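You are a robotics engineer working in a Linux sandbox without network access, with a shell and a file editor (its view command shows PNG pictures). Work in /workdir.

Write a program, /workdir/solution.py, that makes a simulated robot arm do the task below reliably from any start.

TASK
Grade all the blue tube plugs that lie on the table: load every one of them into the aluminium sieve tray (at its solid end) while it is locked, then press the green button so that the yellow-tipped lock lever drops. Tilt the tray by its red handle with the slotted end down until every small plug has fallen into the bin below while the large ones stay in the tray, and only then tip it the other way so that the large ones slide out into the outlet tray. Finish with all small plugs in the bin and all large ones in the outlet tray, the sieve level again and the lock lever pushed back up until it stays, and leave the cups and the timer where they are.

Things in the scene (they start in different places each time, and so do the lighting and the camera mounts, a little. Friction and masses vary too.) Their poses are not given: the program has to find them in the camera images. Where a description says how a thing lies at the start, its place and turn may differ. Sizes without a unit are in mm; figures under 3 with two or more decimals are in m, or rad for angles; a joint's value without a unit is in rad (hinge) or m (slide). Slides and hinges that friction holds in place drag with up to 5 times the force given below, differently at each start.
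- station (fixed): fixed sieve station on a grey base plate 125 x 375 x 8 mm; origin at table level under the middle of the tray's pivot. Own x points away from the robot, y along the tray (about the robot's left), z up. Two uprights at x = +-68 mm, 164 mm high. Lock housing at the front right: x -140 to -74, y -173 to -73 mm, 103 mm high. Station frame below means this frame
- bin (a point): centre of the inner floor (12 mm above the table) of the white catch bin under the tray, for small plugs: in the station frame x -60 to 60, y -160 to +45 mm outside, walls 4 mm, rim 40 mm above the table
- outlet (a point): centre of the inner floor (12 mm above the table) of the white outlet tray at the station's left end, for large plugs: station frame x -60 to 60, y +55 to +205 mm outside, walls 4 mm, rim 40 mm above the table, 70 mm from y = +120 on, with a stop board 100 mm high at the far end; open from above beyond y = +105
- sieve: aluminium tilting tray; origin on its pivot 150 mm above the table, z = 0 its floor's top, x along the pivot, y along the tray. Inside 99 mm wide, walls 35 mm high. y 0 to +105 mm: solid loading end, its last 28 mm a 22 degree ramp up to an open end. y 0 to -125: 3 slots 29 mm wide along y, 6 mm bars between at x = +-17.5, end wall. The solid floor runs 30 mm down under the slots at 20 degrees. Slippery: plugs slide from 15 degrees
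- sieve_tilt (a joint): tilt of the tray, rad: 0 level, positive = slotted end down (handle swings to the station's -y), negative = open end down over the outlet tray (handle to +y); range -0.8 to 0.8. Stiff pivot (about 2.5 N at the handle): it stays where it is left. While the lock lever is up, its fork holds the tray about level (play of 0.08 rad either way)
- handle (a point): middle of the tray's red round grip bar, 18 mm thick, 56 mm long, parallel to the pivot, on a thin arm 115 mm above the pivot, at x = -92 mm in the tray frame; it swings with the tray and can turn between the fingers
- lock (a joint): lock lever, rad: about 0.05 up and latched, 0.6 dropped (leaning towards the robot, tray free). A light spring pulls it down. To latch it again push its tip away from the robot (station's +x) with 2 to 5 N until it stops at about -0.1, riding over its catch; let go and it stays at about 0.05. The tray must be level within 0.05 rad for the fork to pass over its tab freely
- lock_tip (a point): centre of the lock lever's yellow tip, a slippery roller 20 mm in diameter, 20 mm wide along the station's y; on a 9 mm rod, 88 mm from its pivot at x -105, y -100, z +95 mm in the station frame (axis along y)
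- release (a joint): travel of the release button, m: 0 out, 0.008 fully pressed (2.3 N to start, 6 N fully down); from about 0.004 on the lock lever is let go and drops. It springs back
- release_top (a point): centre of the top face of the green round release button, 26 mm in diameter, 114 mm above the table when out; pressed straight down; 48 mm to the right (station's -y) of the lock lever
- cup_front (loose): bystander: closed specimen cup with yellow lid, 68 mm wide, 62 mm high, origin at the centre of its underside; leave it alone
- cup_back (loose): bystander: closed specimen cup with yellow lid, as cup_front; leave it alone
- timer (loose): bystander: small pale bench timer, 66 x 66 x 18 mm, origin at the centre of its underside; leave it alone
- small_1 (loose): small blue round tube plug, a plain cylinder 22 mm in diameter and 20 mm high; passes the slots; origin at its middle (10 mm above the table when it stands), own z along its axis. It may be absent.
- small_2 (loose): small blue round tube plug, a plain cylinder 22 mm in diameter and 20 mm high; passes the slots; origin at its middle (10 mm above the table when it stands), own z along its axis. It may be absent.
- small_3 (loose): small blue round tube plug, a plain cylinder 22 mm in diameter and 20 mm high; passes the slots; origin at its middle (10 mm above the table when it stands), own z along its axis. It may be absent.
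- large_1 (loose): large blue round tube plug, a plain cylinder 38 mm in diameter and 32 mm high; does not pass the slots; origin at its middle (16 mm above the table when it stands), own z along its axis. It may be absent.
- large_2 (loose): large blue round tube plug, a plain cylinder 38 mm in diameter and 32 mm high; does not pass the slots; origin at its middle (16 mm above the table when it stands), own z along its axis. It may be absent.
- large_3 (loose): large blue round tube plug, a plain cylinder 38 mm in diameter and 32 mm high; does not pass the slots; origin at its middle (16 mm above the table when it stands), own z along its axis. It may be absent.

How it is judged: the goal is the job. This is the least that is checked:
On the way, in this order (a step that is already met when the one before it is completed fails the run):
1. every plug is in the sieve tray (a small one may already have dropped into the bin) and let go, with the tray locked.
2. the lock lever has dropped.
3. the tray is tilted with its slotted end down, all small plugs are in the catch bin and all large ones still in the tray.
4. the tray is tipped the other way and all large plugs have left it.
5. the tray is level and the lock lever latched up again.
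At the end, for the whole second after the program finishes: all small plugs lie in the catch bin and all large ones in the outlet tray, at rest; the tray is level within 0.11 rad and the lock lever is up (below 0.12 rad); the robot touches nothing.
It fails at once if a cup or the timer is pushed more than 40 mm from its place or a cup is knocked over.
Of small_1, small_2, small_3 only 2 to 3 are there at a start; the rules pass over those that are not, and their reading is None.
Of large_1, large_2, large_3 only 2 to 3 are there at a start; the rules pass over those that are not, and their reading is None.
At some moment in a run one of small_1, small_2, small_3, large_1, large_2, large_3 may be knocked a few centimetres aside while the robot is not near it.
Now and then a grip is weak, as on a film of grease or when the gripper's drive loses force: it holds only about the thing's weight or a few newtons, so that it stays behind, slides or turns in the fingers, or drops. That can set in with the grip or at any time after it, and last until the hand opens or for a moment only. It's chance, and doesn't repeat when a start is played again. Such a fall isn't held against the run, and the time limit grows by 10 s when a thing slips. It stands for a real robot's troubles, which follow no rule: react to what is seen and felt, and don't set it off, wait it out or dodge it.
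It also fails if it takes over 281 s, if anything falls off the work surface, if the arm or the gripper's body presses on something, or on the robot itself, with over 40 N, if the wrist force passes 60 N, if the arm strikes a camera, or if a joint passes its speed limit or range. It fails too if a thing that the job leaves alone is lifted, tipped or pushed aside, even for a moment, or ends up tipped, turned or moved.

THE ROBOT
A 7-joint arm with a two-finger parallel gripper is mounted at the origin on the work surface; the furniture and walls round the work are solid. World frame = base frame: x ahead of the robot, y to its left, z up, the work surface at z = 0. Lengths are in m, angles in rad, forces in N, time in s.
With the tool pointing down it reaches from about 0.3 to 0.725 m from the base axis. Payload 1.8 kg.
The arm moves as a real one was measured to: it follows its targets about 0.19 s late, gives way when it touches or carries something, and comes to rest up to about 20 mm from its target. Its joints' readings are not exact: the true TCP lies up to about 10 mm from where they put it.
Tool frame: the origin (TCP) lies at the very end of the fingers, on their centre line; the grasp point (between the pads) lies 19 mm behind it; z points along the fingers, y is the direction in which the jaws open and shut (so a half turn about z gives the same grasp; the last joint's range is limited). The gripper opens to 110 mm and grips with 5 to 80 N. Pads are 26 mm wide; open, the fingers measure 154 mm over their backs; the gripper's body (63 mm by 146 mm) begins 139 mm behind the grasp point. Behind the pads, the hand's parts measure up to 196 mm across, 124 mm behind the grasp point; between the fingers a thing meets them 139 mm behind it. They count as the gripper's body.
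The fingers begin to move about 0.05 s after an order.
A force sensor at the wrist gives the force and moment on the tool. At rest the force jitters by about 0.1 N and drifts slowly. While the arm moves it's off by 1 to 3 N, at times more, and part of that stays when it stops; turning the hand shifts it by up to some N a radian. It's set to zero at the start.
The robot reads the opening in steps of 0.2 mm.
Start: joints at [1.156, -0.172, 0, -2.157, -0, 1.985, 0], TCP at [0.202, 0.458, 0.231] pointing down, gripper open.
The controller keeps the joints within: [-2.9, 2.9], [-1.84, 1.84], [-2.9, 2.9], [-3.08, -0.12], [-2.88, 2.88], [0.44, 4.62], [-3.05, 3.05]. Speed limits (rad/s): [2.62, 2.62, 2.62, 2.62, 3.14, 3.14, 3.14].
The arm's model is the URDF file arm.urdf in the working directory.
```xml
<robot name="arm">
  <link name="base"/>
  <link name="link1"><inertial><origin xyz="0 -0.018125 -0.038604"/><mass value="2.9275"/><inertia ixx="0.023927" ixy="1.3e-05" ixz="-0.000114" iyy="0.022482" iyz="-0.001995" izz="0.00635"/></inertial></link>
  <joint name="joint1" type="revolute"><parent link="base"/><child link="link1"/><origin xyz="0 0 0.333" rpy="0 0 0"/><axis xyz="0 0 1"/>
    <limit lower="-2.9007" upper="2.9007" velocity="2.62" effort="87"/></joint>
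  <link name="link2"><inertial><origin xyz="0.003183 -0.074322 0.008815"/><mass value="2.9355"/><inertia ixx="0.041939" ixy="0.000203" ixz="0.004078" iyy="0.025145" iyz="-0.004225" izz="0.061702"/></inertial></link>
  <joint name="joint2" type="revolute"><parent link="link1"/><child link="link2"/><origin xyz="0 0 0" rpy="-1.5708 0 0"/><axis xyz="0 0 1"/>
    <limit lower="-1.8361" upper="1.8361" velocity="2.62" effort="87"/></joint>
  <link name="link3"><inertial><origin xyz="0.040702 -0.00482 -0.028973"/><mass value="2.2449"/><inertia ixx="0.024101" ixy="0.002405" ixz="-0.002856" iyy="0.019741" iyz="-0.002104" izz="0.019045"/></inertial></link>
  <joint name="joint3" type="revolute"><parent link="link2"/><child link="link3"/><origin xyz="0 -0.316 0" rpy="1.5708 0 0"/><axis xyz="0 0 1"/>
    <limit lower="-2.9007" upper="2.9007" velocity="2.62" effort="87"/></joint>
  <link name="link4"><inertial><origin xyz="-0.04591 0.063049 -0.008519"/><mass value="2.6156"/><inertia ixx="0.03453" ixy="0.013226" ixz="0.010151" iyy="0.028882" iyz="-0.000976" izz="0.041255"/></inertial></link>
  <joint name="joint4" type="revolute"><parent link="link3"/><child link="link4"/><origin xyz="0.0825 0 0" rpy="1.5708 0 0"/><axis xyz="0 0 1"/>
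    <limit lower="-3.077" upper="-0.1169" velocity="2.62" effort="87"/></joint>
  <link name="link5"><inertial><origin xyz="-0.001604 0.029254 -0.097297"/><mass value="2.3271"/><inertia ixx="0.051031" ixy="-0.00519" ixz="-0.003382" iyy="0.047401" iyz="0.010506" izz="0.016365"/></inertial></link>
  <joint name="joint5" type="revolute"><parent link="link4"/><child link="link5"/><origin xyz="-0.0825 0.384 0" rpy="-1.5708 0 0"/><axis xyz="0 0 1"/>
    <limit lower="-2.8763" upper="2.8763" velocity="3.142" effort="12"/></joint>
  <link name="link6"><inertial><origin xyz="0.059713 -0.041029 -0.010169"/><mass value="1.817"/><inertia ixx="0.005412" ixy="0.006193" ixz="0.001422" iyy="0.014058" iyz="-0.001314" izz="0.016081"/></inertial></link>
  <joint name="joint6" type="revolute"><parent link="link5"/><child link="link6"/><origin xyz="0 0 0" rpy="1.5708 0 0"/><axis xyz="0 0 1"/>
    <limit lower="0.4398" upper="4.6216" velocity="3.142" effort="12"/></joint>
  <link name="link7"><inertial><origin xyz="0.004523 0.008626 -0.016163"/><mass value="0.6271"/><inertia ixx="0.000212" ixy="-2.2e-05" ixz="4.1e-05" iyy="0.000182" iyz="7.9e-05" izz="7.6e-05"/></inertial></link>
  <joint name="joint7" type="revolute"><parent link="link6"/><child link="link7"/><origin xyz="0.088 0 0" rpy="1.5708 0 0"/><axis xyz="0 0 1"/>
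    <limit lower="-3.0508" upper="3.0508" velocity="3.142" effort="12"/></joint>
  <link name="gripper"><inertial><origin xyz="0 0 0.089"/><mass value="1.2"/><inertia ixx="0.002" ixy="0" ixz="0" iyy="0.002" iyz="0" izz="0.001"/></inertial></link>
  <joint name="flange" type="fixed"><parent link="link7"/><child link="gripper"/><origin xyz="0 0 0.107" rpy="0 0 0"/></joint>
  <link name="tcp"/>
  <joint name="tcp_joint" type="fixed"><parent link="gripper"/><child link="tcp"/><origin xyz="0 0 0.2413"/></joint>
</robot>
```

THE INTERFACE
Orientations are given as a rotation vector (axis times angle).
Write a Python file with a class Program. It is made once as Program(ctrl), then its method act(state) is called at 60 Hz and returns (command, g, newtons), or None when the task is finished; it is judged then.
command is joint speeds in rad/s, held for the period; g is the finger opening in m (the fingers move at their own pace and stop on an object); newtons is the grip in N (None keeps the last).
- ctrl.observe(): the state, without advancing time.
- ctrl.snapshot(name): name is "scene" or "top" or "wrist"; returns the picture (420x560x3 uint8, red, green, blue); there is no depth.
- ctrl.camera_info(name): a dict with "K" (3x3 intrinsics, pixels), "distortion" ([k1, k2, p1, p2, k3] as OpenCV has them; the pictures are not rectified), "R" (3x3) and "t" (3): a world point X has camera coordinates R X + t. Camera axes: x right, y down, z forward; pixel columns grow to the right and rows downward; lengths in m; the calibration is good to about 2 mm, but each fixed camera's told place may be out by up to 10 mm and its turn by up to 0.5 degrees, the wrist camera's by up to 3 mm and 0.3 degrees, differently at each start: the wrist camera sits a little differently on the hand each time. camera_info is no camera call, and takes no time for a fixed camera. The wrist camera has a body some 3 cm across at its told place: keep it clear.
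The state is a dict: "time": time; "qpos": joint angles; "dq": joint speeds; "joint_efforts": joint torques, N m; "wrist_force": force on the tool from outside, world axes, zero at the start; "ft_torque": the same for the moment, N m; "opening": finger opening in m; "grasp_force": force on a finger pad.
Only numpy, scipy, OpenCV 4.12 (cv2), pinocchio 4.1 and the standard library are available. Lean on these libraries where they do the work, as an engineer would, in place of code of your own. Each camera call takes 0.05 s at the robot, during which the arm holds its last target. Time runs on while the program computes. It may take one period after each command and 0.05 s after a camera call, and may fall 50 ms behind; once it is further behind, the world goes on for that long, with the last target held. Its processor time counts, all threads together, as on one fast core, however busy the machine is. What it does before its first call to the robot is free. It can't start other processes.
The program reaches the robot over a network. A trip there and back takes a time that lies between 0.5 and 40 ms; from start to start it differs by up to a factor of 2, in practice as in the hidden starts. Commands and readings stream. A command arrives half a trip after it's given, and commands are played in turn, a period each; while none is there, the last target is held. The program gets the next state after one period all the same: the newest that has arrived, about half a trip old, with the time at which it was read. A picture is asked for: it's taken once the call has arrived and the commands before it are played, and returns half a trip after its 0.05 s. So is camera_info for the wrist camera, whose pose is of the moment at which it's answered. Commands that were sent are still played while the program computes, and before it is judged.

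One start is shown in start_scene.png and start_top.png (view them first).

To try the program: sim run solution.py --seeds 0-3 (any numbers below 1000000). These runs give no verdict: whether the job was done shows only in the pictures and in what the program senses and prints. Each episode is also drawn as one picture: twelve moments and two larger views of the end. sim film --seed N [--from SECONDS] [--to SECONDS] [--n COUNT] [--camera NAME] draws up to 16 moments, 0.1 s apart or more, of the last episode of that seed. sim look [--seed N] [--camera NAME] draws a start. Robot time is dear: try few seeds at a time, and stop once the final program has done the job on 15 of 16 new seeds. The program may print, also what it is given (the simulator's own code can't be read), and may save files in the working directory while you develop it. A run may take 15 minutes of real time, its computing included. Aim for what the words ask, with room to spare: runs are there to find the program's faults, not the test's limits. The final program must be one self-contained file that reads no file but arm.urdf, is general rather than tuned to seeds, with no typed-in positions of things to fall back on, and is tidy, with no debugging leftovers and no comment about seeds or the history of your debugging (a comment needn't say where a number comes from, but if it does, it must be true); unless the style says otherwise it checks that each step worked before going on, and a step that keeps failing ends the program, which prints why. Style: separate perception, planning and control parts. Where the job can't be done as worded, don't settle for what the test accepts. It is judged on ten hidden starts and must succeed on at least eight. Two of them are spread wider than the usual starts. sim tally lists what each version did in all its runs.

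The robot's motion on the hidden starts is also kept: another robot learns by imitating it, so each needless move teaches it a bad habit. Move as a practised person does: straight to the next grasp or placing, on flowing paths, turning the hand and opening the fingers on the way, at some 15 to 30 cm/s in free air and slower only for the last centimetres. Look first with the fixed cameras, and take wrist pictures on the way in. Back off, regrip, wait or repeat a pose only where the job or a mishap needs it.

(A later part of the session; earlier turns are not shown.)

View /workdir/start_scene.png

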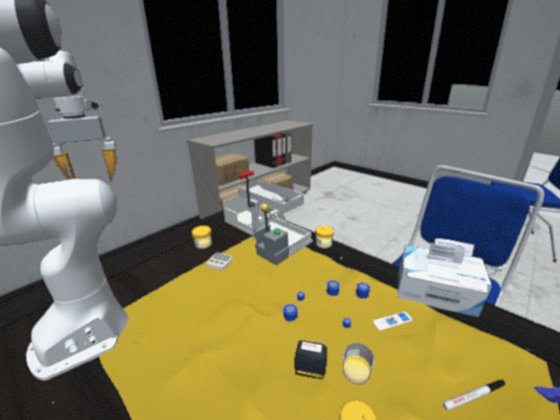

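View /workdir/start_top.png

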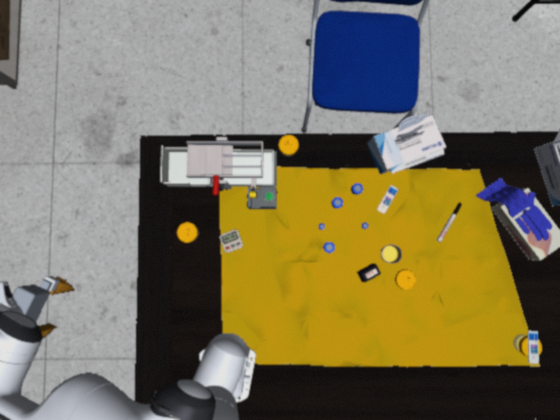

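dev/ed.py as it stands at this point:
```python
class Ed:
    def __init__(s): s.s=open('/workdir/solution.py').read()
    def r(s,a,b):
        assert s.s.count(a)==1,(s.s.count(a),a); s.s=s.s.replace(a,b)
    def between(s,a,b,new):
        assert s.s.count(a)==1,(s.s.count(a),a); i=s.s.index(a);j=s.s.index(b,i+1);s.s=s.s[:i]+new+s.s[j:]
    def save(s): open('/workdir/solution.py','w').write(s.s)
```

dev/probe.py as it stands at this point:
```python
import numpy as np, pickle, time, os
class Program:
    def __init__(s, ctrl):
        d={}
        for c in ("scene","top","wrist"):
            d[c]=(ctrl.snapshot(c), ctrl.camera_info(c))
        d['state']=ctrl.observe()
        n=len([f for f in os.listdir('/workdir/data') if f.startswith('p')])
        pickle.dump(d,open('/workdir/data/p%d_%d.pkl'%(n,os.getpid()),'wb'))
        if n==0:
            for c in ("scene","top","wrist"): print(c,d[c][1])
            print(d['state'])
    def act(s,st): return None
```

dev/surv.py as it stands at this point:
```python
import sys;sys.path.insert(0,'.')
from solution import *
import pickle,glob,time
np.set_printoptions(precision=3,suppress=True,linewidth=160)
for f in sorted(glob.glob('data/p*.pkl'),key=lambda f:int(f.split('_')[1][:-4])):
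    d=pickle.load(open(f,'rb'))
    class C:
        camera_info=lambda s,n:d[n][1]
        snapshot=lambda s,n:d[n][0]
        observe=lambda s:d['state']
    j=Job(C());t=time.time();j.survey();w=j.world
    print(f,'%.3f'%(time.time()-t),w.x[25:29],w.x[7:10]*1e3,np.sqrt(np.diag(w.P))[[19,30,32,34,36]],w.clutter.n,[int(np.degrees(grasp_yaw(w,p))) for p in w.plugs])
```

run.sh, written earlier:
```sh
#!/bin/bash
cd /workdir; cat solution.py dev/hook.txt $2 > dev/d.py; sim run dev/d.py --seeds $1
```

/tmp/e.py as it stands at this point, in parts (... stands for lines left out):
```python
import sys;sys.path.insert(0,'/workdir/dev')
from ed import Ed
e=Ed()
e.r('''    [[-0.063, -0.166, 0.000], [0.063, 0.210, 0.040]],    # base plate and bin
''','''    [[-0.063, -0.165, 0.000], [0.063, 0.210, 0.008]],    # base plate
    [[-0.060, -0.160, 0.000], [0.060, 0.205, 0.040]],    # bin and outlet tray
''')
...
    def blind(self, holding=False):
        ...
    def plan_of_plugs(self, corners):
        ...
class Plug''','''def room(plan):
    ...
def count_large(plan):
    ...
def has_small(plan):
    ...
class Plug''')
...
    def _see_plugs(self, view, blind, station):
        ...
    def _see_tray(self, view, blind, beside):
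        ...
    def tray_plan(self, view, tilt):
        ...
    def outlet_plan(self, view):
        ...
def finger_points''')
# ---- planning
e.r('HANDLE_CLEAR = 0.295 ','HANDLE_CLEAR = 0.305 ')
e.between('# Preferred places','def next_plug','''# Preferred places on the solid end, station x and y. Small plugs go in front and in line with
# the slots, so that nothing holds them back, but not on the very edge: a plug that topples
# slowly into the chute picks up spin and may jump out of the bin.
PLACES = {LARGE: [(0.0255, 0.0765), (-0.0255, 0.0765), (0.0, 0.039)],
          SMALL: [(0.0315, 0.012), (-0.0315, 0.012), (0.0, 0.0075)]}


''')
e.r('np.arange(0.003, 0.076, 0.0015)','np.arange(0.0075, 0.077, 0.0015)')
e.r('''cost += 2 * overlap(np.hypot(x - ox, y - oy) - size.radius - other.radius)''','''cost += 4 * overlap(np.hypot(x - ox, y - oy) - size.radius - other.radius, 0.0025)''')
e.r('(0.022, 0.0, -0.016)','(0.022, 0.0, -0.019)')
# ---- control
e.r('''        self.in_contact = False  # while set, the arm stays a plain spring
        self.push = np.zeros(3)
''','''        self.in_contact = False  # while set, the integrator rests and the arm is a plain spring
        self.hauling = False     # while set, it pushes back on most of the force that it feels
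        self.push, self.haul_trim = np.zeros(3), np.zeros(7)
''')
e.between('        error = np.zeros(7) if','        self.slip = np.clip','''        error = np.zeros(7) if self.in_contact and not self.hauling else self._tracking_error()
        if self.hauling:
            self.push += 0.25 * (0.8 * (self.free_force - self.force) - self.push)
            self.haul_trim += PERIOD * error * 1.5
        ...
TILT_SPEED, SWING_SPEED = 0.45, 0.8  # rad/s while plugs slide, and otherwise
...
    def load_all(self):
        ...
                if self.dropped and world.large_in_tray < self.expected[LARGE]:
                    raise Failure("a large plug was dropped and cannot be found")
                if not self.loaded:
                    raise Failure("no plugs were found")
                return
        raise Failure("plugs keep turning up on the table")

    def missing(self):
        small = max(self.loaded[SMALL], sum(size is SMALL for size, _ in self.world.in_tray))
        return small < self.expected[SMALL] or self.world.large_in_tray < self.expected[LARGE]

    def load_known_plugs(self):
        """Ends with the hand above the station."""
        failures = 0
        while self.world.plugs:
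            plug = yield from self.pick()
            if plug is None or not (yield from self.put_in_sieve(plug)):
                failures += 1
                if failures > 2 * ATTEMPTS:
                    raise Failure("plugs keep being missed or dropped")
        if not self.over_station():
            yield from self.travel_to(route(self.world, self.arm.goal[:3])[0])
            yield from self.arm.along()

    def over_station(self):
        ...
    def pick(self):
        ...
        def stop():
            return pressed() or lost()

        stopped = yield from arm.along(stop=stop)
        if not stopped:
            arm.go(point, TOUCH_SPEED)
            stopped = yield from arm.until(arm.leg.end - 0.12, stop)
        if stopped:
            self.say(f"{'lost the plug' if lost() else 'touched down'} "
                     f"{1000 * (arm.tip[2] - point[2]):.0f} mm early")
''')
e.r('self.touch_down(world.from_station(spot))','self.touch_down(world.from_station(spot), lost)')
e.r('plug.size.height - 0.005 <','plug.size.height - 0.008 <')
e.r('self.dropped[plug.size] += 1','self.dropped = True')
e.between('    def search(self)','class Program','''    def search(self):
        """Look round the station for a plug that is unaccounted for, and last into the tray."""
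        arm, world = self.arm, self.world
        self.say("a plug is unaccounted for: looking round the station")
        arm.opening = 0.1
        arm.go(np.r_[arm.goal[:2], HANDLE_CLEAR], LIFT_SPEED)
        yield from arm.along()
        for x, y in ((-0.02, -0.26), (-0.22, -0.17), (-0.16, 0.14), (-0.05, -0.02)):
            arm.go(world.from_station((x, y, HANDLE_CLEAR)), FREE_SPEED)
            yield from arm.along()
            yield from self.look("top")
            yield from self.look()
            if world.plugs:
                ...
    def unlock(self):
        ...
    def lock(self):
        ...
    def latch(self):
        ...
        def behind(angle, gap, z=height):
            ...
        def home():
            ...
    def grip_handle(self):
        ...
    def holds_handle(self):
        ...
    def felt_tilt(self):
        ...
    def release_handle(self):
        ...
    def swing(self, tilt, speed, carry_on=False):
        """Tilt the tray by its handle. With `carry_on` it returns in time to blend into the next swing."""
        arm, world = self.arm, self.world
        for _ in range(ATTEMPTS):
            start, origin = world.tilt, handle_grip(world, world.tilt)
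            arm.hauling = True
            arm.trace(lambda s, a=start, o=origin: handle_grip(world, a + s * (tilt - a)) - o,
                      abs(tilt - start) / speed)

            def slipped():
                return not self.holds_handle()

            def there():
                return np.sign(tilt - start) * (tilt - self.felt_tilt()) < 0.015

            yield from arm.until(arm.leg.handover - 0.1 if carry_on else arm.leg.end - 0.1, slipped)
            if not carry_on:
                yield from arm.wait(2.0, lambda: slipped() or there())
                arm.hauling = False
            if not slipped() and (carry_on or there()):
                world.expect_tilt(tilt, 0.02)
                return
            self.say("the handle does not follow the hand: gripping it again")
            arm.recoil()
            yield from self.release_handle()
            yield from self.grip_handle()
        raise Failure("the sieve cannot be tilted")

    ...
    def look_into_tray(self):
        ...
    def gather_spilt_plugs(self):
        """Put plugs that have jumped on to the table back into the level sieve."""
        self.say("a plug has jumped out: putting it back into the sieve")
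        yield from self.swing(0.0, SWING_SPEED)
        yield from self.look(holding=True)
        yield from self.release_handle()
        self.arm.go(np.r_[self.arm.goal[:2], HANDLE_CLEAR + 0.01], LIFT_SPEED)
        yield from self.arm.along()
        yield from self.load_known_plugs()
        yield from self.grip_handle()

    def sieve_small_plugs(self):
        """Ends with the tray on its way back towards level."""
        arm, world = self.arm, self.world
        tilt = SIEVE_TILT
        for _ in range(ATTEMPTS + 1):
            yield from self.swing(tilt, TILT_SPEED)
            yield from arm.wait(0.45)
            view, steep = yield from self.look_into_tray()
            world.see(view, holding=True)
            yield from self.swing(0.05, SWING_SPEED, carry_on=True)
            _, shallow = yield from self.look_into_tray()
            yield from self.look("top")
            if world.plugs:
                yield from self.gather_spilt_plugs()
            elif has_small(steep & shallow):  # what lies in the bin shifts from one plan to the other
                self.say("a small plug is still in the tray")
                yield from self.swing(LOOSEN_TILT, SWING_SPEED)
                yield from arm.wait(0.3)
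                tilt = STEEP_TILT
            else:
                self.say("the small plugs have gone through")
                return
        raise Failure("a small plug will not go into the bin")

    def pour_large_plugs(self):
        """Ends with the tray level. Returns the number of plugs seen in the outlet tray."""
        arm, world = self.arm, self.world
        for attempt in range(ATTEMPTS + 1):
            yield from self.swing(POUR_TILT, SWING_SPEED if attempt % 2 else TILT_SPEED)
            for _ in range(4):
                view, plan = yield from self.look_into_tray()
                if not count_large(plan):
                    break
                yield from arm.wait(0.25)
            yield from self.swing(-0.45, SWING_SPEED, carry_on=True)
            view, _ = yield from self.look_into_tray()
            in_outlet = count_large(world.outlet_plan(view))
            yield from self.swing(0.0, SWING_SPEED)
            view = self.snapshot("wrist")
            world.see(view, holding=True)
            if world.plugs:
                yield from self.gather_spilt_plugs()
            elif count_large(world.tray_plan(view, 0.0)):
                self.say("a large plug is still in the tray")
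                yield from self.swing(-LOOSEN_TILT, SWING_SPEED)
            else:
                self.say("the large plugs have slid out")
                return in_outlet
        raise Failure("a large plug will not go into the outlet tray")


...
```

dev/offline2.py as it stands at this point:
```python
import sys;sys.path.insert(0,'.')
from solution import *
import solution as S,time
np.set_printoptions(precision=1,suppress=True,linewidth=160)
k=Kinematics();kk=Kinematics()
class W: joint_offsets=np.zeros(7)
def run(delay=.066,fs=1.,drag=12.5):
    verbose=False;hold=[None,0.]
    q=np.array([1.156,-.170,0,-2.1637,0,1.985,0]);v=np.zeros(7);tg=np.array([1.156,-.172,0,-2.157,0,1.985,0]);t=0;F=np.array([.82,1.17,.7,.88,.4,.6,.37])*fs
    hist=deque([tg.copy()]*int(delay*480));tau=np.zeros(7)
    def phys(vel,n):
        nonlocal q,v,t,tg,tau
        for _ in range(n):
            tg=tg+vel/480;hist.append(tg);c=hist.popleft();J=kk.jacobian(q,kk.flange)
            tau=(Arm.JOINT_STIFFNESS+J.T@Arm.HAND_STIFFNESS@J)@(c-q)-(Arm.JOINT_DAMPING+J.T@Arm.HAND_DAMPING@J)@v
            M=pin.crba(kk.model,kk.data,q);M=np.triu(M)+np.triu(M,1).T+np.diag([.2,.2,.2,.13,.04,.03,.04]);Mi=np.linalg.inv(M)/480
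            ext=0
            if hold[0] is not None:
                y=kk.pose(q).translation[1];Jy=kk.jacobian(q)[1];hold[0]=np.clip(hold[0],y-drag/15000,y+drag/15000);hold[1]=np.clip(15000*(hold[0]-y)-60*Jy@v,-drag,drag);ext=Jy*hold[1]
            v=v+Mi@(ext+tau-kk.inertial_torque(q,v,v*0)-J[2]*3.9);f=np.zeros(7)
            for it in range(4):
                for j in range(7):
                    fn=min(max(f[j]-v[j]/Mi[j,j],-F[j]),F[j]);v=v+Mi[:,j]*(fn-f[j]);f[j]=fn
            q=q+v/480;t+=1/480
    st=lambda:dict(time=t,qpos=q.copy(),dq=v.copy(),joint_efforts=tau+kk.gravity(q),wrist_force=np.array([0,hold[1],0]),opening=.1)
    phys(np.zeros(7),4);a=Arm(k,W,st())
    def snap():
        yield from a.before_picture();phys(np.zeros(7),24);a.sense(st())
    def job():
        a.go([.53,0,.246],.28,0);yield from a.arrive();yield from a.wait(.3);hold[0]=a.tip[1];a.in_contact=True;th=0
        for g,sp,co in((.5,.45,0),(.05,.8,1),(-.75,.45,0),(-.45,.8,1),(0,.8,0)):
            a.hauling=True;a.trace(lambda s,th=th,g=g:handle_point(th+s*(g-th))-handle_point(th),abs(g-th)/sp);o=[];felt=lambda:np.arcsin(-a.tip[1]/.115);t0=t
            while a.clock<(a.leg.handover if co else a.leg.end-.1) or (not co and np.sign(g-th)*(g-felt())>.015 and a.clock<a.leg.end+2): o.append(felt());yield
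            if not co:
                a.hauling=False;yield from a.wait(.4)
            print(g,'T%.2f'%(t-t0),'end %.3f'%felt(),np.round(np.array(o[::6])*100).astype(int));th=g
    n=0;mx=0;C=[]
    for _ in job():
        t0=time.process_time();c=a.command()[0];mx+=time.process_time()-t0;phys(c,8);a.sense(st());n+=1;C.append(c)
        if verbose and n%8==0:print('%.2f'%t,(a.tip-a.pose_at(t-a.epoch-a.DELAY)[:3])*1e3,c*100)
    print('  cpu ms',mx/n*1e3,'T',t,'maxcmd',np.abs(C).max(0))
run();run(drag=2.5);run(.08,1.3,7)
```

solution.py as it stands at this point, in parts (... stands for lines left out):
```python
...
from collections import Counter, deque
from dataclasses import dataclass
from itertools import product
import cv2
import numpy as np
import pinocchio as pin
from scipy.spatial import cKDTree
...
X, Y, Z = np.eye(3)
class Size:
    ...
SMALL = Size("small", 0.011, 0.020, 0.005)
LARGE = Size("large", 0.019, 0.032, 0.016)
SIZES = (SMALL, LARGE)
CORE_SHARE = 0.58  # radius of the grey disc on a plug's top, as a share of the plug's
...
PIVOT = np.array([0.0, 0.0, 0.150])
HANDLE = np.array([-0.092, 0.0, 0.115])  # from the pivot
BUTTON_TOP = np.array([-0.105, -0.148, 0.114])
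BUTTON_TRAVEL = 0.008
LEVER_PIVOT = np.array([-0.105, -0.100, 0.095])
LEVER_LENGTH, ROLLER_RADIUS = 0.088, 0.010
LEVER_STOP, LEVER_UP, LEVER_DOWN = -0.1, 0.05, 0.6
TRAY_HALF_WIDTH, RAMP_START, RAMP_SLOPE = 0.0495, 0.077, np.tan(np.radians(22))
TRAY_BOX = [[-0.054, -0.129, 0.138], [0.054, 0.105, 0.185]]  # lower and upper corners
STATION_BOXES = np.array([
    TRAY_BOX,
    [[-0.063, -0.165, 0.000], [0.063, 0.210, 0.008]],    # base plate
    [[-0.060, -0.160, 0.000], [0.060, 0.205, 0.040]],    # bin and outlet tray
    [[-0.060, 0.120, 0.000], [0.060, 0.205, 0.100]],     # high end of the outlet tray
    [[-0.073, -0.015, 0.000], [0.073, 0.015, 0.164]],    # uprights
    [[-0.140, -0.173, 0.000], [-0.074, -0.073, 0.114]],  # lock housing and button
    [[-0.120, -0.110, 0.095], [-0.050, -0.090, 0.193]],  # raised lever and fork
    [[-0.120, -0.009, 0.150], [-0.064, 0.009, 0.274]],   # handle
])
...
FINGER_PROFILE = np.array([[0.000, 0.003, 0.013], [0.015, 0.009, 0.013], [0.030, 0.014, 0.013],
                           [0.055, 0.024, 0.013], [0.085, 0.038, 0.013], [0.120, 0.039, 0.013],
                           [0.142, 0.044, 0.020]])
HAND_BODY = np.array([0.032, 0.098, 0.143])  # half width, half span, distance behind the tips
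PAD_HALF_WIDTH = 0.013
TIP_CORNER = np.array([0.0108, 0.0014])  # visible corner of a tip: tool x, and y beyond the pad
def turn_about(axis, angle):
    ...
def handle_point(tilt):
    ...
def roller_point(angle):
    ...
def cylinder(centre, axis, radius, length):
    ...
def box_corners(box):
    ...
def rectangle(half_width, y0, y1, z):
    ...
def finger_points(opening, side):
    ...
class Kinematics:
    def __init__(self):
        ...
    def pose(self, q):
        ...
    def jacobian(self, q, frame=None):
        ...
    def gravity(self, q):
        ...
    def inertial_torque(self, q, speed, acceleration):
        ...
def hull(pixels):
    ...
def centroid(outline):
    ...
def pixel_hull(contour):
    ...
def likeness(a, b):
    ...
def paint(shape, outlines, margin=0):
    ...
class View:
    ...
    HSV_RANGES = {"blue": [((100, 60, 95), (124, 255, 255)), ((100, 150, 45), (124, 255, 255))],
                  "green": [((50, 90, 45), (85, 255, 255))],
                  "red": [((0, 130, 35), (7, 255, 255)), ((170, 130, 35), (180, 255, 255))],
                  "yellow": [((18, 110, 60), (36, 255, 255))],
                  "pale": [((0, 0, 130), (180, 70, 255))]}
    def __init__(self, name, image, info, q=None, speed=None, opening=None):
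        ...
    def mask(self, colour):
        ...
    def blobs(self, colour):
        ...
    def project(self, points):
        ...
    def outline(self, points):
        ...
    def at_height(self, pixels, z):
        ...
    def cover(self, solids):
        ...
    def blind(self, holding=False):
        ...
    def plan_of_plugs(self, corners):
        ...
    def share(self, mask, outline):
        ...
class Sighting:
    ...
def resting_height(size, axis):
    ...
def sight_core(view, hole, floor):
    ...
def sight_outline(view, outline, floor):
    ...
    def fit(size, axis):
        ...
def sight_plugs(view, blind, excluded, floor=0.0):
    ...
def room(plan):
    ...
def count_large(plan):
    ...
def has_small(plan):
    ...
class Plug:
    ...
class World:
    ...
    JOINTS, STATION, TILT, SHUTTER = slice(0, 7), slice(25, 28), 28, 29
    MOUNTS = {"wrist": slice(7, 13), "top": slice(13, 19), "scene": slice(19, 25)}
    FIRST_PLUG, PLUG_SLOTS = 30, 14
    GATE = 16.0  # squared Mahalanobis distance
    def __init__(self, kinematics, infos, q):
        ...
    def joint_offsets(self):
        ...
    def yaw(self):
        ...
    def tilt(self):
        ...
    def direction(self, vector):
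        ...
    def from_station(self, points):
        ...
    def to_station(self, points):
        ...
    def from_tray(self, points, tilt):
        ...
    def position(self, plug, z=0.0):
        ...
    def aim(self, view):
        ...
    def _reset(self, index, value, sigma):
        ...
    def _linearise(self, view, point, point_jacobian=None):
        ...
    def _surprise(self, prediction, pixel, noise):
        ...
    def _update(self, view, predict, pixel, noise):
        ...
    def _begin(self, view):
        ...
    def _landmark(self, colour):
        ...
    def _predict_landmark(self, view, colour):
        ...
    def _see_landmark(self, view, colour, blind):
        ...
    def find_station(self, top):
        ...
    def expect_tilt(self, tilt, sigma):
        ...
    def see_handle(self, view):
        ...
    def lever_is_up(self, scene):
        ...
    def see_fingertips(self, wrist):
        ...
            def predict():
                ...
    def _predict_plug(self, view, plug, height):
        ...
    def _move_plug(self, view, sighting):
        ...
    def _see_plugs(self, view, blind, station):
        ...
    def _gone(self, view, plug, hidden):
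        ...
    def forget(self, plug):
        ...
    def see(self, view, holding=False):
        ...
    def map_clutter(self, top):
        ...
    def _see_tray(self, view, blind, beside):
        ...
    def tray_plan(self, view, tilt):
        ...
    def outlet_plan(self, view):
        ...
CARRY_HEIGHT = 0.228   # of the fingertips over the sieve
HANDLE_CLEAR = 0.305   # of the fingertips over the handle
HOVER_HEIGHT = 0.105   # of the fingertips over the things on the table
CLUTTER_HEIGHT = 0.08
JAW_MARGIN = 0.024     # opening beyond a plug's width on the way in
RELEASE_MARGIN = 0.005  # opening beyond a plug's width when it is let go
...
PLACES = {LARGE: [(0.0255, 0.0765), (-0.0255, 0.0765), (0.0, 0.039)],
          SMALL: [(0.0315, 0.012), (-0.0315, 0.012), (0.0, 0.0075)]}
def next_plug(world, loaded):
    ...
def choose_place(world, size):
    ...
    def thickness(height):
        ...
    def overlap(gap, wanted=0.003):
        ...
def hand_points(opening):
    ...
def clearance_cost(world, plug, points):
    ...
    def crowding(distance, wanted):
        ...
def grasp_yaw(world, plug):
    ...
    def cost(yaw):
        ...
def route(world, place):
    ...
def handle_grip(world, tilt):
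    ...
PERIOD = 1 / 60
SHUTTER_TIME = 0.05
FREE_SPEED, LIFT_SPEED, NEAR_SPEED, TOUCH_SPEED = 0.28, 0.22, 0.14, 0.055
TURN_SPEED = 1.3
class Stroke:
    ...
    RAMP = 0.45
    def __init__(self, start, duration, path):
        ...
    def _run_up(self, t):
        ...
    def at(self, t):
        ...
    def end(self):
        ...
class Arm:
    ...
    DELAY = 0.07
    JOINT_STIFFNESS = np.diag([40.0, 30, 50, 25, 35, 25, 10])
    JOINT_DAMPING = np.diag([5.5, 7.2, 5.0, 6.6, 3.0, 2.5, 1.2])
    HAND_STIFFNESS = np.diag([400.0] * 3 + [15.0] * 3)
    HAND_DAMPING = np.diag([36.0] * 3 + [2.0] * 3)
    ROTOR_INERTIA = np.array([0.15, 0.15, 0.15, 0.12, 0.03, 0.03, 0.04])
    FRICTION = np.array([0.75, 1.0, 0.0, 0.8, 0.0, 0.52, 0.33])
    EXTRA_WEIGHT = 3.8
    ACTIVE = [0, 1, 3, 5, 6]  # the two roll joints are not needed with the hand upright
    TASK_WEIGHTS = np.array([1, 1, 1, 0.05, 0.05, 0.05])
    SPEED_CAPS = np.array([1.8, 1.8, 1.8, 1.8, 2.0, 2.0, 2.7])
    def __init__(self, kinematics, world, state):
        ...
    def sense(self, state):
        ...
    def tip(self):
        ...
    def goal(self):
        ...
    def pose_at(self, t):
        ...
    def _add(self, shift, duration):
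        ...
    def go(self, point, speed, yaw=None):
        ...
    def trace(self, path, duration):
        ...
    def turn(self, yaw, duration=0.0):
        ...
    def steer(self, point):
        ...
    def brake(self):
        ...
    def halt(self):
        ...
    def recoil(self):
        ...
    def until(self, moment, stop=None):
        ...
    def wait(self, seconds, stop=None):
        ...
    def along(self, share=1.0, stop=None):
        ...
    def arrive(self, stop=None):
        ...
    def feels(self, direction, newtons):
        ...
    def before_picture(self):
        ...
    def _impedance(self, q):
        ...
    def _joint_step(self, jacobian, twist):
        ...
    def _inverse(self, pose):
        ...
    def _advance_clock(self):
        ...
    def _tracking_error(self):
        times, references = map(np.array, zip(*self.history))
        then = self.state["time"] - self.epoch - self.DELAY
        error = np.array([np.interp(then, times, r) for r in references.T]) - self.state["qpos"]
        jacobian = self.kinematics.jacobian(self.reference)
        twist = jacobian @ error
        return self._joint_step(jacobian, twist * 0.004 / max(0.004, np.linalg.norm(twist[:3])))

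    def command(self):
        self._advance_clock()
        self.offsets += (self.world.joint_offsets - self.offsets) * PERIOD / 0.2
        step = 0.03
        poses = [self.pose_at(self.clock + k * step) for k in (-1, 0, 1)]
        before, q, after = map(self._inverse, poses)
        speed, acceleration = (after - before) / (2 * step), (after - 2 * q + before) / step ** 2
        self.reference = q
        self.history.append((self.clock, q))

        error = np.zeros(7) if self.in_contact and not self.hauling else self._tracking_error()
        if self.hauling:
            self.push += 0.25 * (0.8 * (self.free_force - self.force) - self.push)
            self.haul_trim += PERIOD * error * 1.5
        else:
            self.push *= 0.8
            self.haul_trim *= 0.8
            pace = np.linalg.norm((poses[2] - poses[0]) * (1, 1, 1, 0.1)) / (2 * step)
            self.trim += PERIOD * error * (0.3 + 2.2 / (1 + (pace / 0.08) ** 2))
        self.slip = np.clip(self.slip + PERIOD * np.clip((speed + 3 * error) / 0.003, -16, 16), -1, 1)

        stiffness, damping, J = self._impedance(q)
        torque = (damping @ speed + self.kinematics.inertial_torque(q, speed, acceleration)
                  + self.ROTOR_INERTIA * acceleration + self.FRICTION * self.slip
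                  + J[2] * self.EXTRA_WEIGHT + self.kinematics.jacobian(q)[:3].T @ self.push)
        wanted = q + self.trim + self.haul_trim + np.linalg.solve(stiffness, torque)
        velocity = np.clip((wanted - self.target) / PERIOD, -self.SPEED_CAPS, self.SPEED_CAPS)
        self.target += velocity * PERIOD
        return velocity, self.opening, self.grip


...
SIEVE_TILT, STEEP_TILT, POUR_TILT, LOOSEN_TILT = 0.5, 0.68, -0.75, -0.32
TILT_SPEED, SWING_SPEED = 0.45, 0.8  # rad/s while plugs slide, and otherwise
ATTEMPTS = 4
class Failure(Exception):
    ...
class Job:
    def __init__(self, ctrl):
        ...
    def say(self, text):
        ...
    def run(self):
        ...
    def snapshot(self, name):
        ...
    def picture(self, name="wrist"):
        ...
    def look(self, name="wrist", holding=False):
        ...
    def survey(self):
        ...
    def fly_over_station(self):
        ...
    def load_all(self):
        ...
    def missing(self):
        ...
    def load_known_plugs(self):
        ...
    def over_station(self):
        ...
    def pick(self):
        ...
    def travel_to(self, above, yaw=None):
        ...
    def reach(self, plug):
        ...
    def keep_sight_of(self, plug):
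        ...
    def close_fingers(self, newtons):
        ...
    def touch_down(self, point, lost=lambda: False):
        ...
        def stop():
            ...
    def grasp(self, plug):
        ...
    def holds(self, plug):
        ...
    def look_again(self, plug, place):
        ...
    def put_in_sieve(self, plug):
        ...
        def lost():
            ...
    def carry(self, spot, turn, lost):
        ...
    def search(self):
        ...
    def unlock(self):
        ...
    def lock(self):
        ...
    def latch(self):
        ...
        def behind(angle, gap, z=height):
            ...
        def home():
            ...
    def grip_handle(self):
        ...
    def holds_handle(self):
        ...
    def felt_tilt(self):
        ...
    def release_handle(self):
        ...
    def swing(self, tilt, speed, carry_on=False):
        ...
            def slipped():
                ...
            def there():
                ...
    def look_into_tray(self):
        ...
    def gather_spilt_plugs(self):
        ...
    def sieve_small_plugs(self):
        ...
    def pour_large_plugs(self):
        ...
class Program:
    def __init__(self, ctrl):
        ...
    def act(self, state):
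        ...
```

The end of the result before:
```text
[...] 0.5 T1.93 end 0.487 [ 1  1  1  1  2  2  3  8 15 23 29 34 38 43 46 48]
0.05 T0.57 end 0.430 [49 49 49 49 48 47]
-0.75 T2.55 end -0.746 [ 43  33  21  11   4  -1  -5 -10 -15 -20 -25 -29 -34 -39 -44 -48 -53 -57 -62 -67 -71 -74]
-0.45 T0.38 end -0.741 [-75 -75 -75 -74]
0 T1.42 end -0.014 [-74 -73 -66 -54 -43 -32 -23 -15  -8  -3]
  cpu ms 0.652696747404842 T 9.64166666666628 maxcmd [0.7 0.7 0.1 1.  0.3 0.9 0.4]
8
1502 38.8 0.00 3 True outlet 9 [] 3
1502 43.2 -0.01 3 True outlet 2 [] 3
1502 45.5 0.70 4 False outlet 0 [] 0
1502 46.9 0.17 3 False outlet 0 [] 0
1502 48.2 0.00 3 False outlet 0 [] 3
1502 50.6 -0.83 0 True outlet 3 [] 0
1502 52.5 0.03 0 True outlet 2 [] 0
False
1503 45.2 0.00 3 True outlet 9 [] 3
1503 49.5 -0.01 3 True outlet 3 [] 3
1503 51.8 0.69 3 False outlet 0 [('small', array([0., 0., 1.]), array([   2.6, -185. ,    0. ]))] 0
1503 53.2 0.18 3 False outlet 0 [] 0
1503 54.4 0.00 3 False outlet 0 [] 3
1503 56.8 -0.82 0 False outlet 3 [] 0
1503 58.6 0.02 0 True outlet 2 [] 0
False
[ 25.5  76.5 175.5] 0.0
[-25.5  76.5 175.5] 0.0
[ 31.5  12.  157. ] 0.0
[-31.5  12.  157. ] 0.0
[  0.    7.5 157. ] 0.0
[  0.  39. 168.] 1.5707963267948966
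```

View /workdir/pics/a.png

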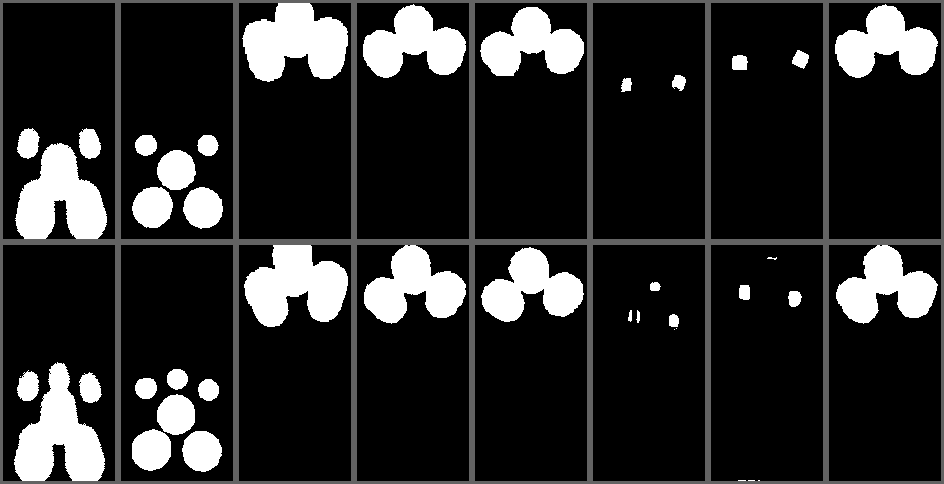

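```bash
cd /workdir; cat > /tmp/e.py <<'E'
import sys;sys.path.insert(0,'/workdir/dev')
from ed import Ed
e=Ed()
e.r('''        self.hauling = False     # while set, it pushes back on most of the force that it feels
''','''        self.hauling = False     # while set, it pushes back on the force that it feels
        self.drag = 2.5          # force needed to keep the hauled thing moving
''')
e.r('''            self.push += 0.25 * (0.8 * (self.free_force - self.force) - self.push)
''','''            self._haul((poses[2] - poses[0])[:3] / (2 * step))
''')
e.r('''    def command(self):''','''    def _haul(self, velocity):
        """Meet most of the felt force, and along the motion all of the drag, learnt as it goes."""
        load = self.free_force - self.force
        wanted = 0.8 * load
        if np.linalg.norm(velocity) > 0.004:
            way = velocity / np.linalg.norm(velocity)
            if way @ self.kinematics.jacobian(self.reference)[:3] @ self.state["dq"] > 0.02:
                self.drag += 0.05 * (load @ way - self.drag)
            wanted += way * max(0.0, self.drag - wanted @ way)
        self.push += 0.25 * (wanted - self.push)

    def command(self):''')
e.r('arm.leg.handover - 0.1 if carry_on','arm.leg.handover - 0.05 if carry_on')
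e.between('''            yield from arm.wait(0.45)
            view, steep''','''            if world.plugs:''','''            yield from arm.wait(0.3)
            yield from self.look("top")
            view, steep = yield from self.look_into_tray()
            world.see(view, holding=True)
            yield from self.swing(0.0, SWING_SPEED, carry_on=True)
            _, shallow = yield from self.look_into_tray()
''')
e.r('''            yield from self.swing(-0.45, SWING_SPEED, carry_on=True)
            view, _ = yield from self.look_into_tray()
''','')
e.r('''            for _ in range(4):
                view, plan = yield from self.look_into_tray()
                if not count_large(plan):
                    break
                yield from arm.wait(0.25)
            in_outlet = count_large(world.outlet_plan(view))
''','''            for _ in range(5):
                view, plan = yield from self.look_into_tray()
                in_outlet = count_large(world.outlet_plan(view))
                if in_outlet >= self.expected[LARGE] and not count_large(plan):
                    break
                yield from arm.wait(0.2)
''')
e.r('''        yield from self.swing(0.0, SWING_SPEED)
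        yield from self.look(holding=True)''','''        yield from self.swing(0.0, SWING_SPEED)
        yield from self.look(holding=True)''')
e.r('''            start, origin = world.tilt, handle_grip(world, world.tilt)
''','''            start, origin = world.tilt, handle_grip(world, world.tilt)
            way = np.sign(tilt - self.felt_tilt())
''')
e.r('np.sign(tilt - start) * (tilt - self.felt_tilt())','way * (tilt - self.felt_tilt())')
e.between('    def missing(self)','    def load_known','''    def missing(self):
        seen = Counter(size for size, _ in self.world.in_tray)
        return (bool(self.expected - (self.loaded | seen))
                or self.world.large_in_tray < self.expected[LARGE])

''')
e.save()
E
python3 /tmp/e.py; sed -i 's/(.05,.8,1),(-.75,.45,0),(-.45,.8,1)/(0,.8,1),(-.75,.45,0)/' dev/offline2.py; python3 dev/offline2.py
```

```text
0.5 T1.88 end 0.503 [-1 -1  0  0  0  0  1  6 13 21 27 32 37 43 47]
0 T0.63 end 0.240 [50 50 50 49 46 37 27]
-0.75 T2.45 end -0.730 [ 24  15   7   0  -5 -10 -15 -19 -24 -28 -32 -37 -41 -46 -50 -54 -59 -63 -67 -71 -73]
0 T1.72 end -0.011 [-73 -73 -73 -72 -72 -68 -60 -50 -40 -30 -21 -12  -5]
  cpu ms 0.9386242077464787 T 9.474999999999623 maxcmd [0.7 0.7 0.2 1.  0.7 0.9 0.4]
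0.5 T1.88 end 0.496 [-1 -1  0  1  4  9 14 19 23 28 32 36 41 45 48]
0 T0.63 end 0.225 [50 50 49 49 44 35 26]
-0.75 T2.45 end -0.743 [ 22  14   6   0  -5  -9 -14 -18 -23 -27 -32 -36 -41 -45 -50 -54 -59 -63 -68 -71 -74]
0 T1.72 end -0.003 [-74 -74 -74 -74 -70 -61 -52 -42 -33 -26 -18 -10  -4]
  cpu ms 0.9633579700704272 T 9.474999999999623 maxcmd [0.7 0.7 0.1 1.  0.2 0.9 0.4]
0.5 T1.88 end 0.506 [ 1  1  1  2  2  2  5 11 18 24 29 34 39 44 49]
0 T0.63 end 0.246 [51 51 50 50 46 38 28]
-0.75 T2.45 end -0.744 [ 25  15   7   0  -5 -10 -14 -19 -23 -28 -32 -37 -41 -45 -50 -54 -59 -63 -67 -71 -74]
0 T1.72 end 0.002 [-74 -74 -74 -74 -72 -66 -57 -47 -37 -28 -20 -11  -5]
  cpu ms 1.024876873239473 T 9.474999999999623 maxcmd [0.7 0.7 0.1 1.  0.4 0.9 0.4]
```

```bash
cd /workdir; dev/run.sh 1-4; sim run dev/probe.py --seeds 8-31 | tail -1; python3 dev/surv.py | grep -v found | wc -l
```

```text
seed 1: ran (47.97 s, 0.12 s of it while the program computed)
  peaks (forces smoothed over 0.04 s; joint_speed as a share of its limit): {'wrist_N': 12.49, 'joint_speed': 0.28}
  printed:
       0.1 s  found 2 small and 2 large plugs
    pid 1723
       9.6 s  loaded a large plug
      17.4 s  loaded a large plug
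      24.5 s  loaded a small plug
      31.8 s  loaded a small plug
      34.8 s  the lock lever has dropped
      39.1 s  the small plugs have gone through
      42.5 s  the large plugs have slid out
      46.5 s  the sieve is locked, 0.009 rad off level
      46.5 s  done
seed 2: ran (57.87 s, 0.12 s of it while the program computed)
  peaks (forces smoothed over 0.04 s; joint_speed as a share of its limit): {'wrist_N': 15.97, 'joint_speed': 0.62}
  printed:
       0.2 s  found 2 small and 3 large plugs
    pid 1722
       8.4 s  loaded a large plug
      15.5 s  loaded a large plug
      22.1 s  loaded a small plug
      29.2 s  loaded a small plug
      36.5 s  loaded a large plug
      37.2 s  a plug is unaccounted for: looking round the station
      44.2 s  the lock lever has dropped
      48.5 s  the small plugs have gone through
      52.5 s  the large plugs have slid out
      56.5 s  the sieve is locked, -0.001 rad off level
      56.5 s  done
seed 3: ran (64.73 s, 0.14 s of it while the program computed)
  peaks (forces smoothed over 0.04 s; joint_speed as a share of its limit): {'wrist_N': 15.4, 'joint_speed': 0.63}
  printed:
       0.1 s  found 3 small and 3 large plugs
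    pid 1725
       8.6 s  loaded a large plug
      15.2 s  loaded a large plug
      21.8 s  loaded a small plug
      28.7 s  loaded a small plug
      35.5 s  loaded a small plug
      42.5 s  loaded a large plug
      43.2 s  a plug is unaccounted for: looking round the station
      50.3 s  the lock lever has dropped
      54.5 s  the small plugs have gone through
      59.3 s  the large plugs have slid out
      63.3 s  the sieve is locked, -0.004 rad off level
      63.3 s  giving up: only 2 large plugs are to be seen in the outlet tray
seed 4: ran (64.28 s, 0.14 s of it while the program computed)
  peaks (forces smoothed over 0.04 s; joint_speed as a share of its limit): {'wrist_N': 15.41, 'joint_speed': 0.61}
  printed:
       0.2 s  found 3 small and 3 large plugs
    pid 1727
       8.8 s  loaded a large plug
      15.8 s  loaded a large plug
      22.3 s  loaded a small plug
      28.8 s  loaded a small plug
      36.2 s  loaded a small plug
      43.4 s  loaded a large plug
      44.1 s  a plug is unaccounted for: looking round the station
      51.2 s  the lock lever has dropped
      55.5 s  the small plugs have gone through
      58.9 s  the large plugs have slid out
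      62.8 s  the sieve is locked, 0.004 rad off level
      62.8 s  done
seed 1 drawn, picture: /workdir/pics/film_17_1.png
seed 2 drawn, picture: /workdir/pics/film_17_2.png
seed 3 drawn, picture: /workdir/pics/film_17_3.png
seed 4 drawn, picture: /workdir/pics/film_17_4.png
4 run
24 run
32
```

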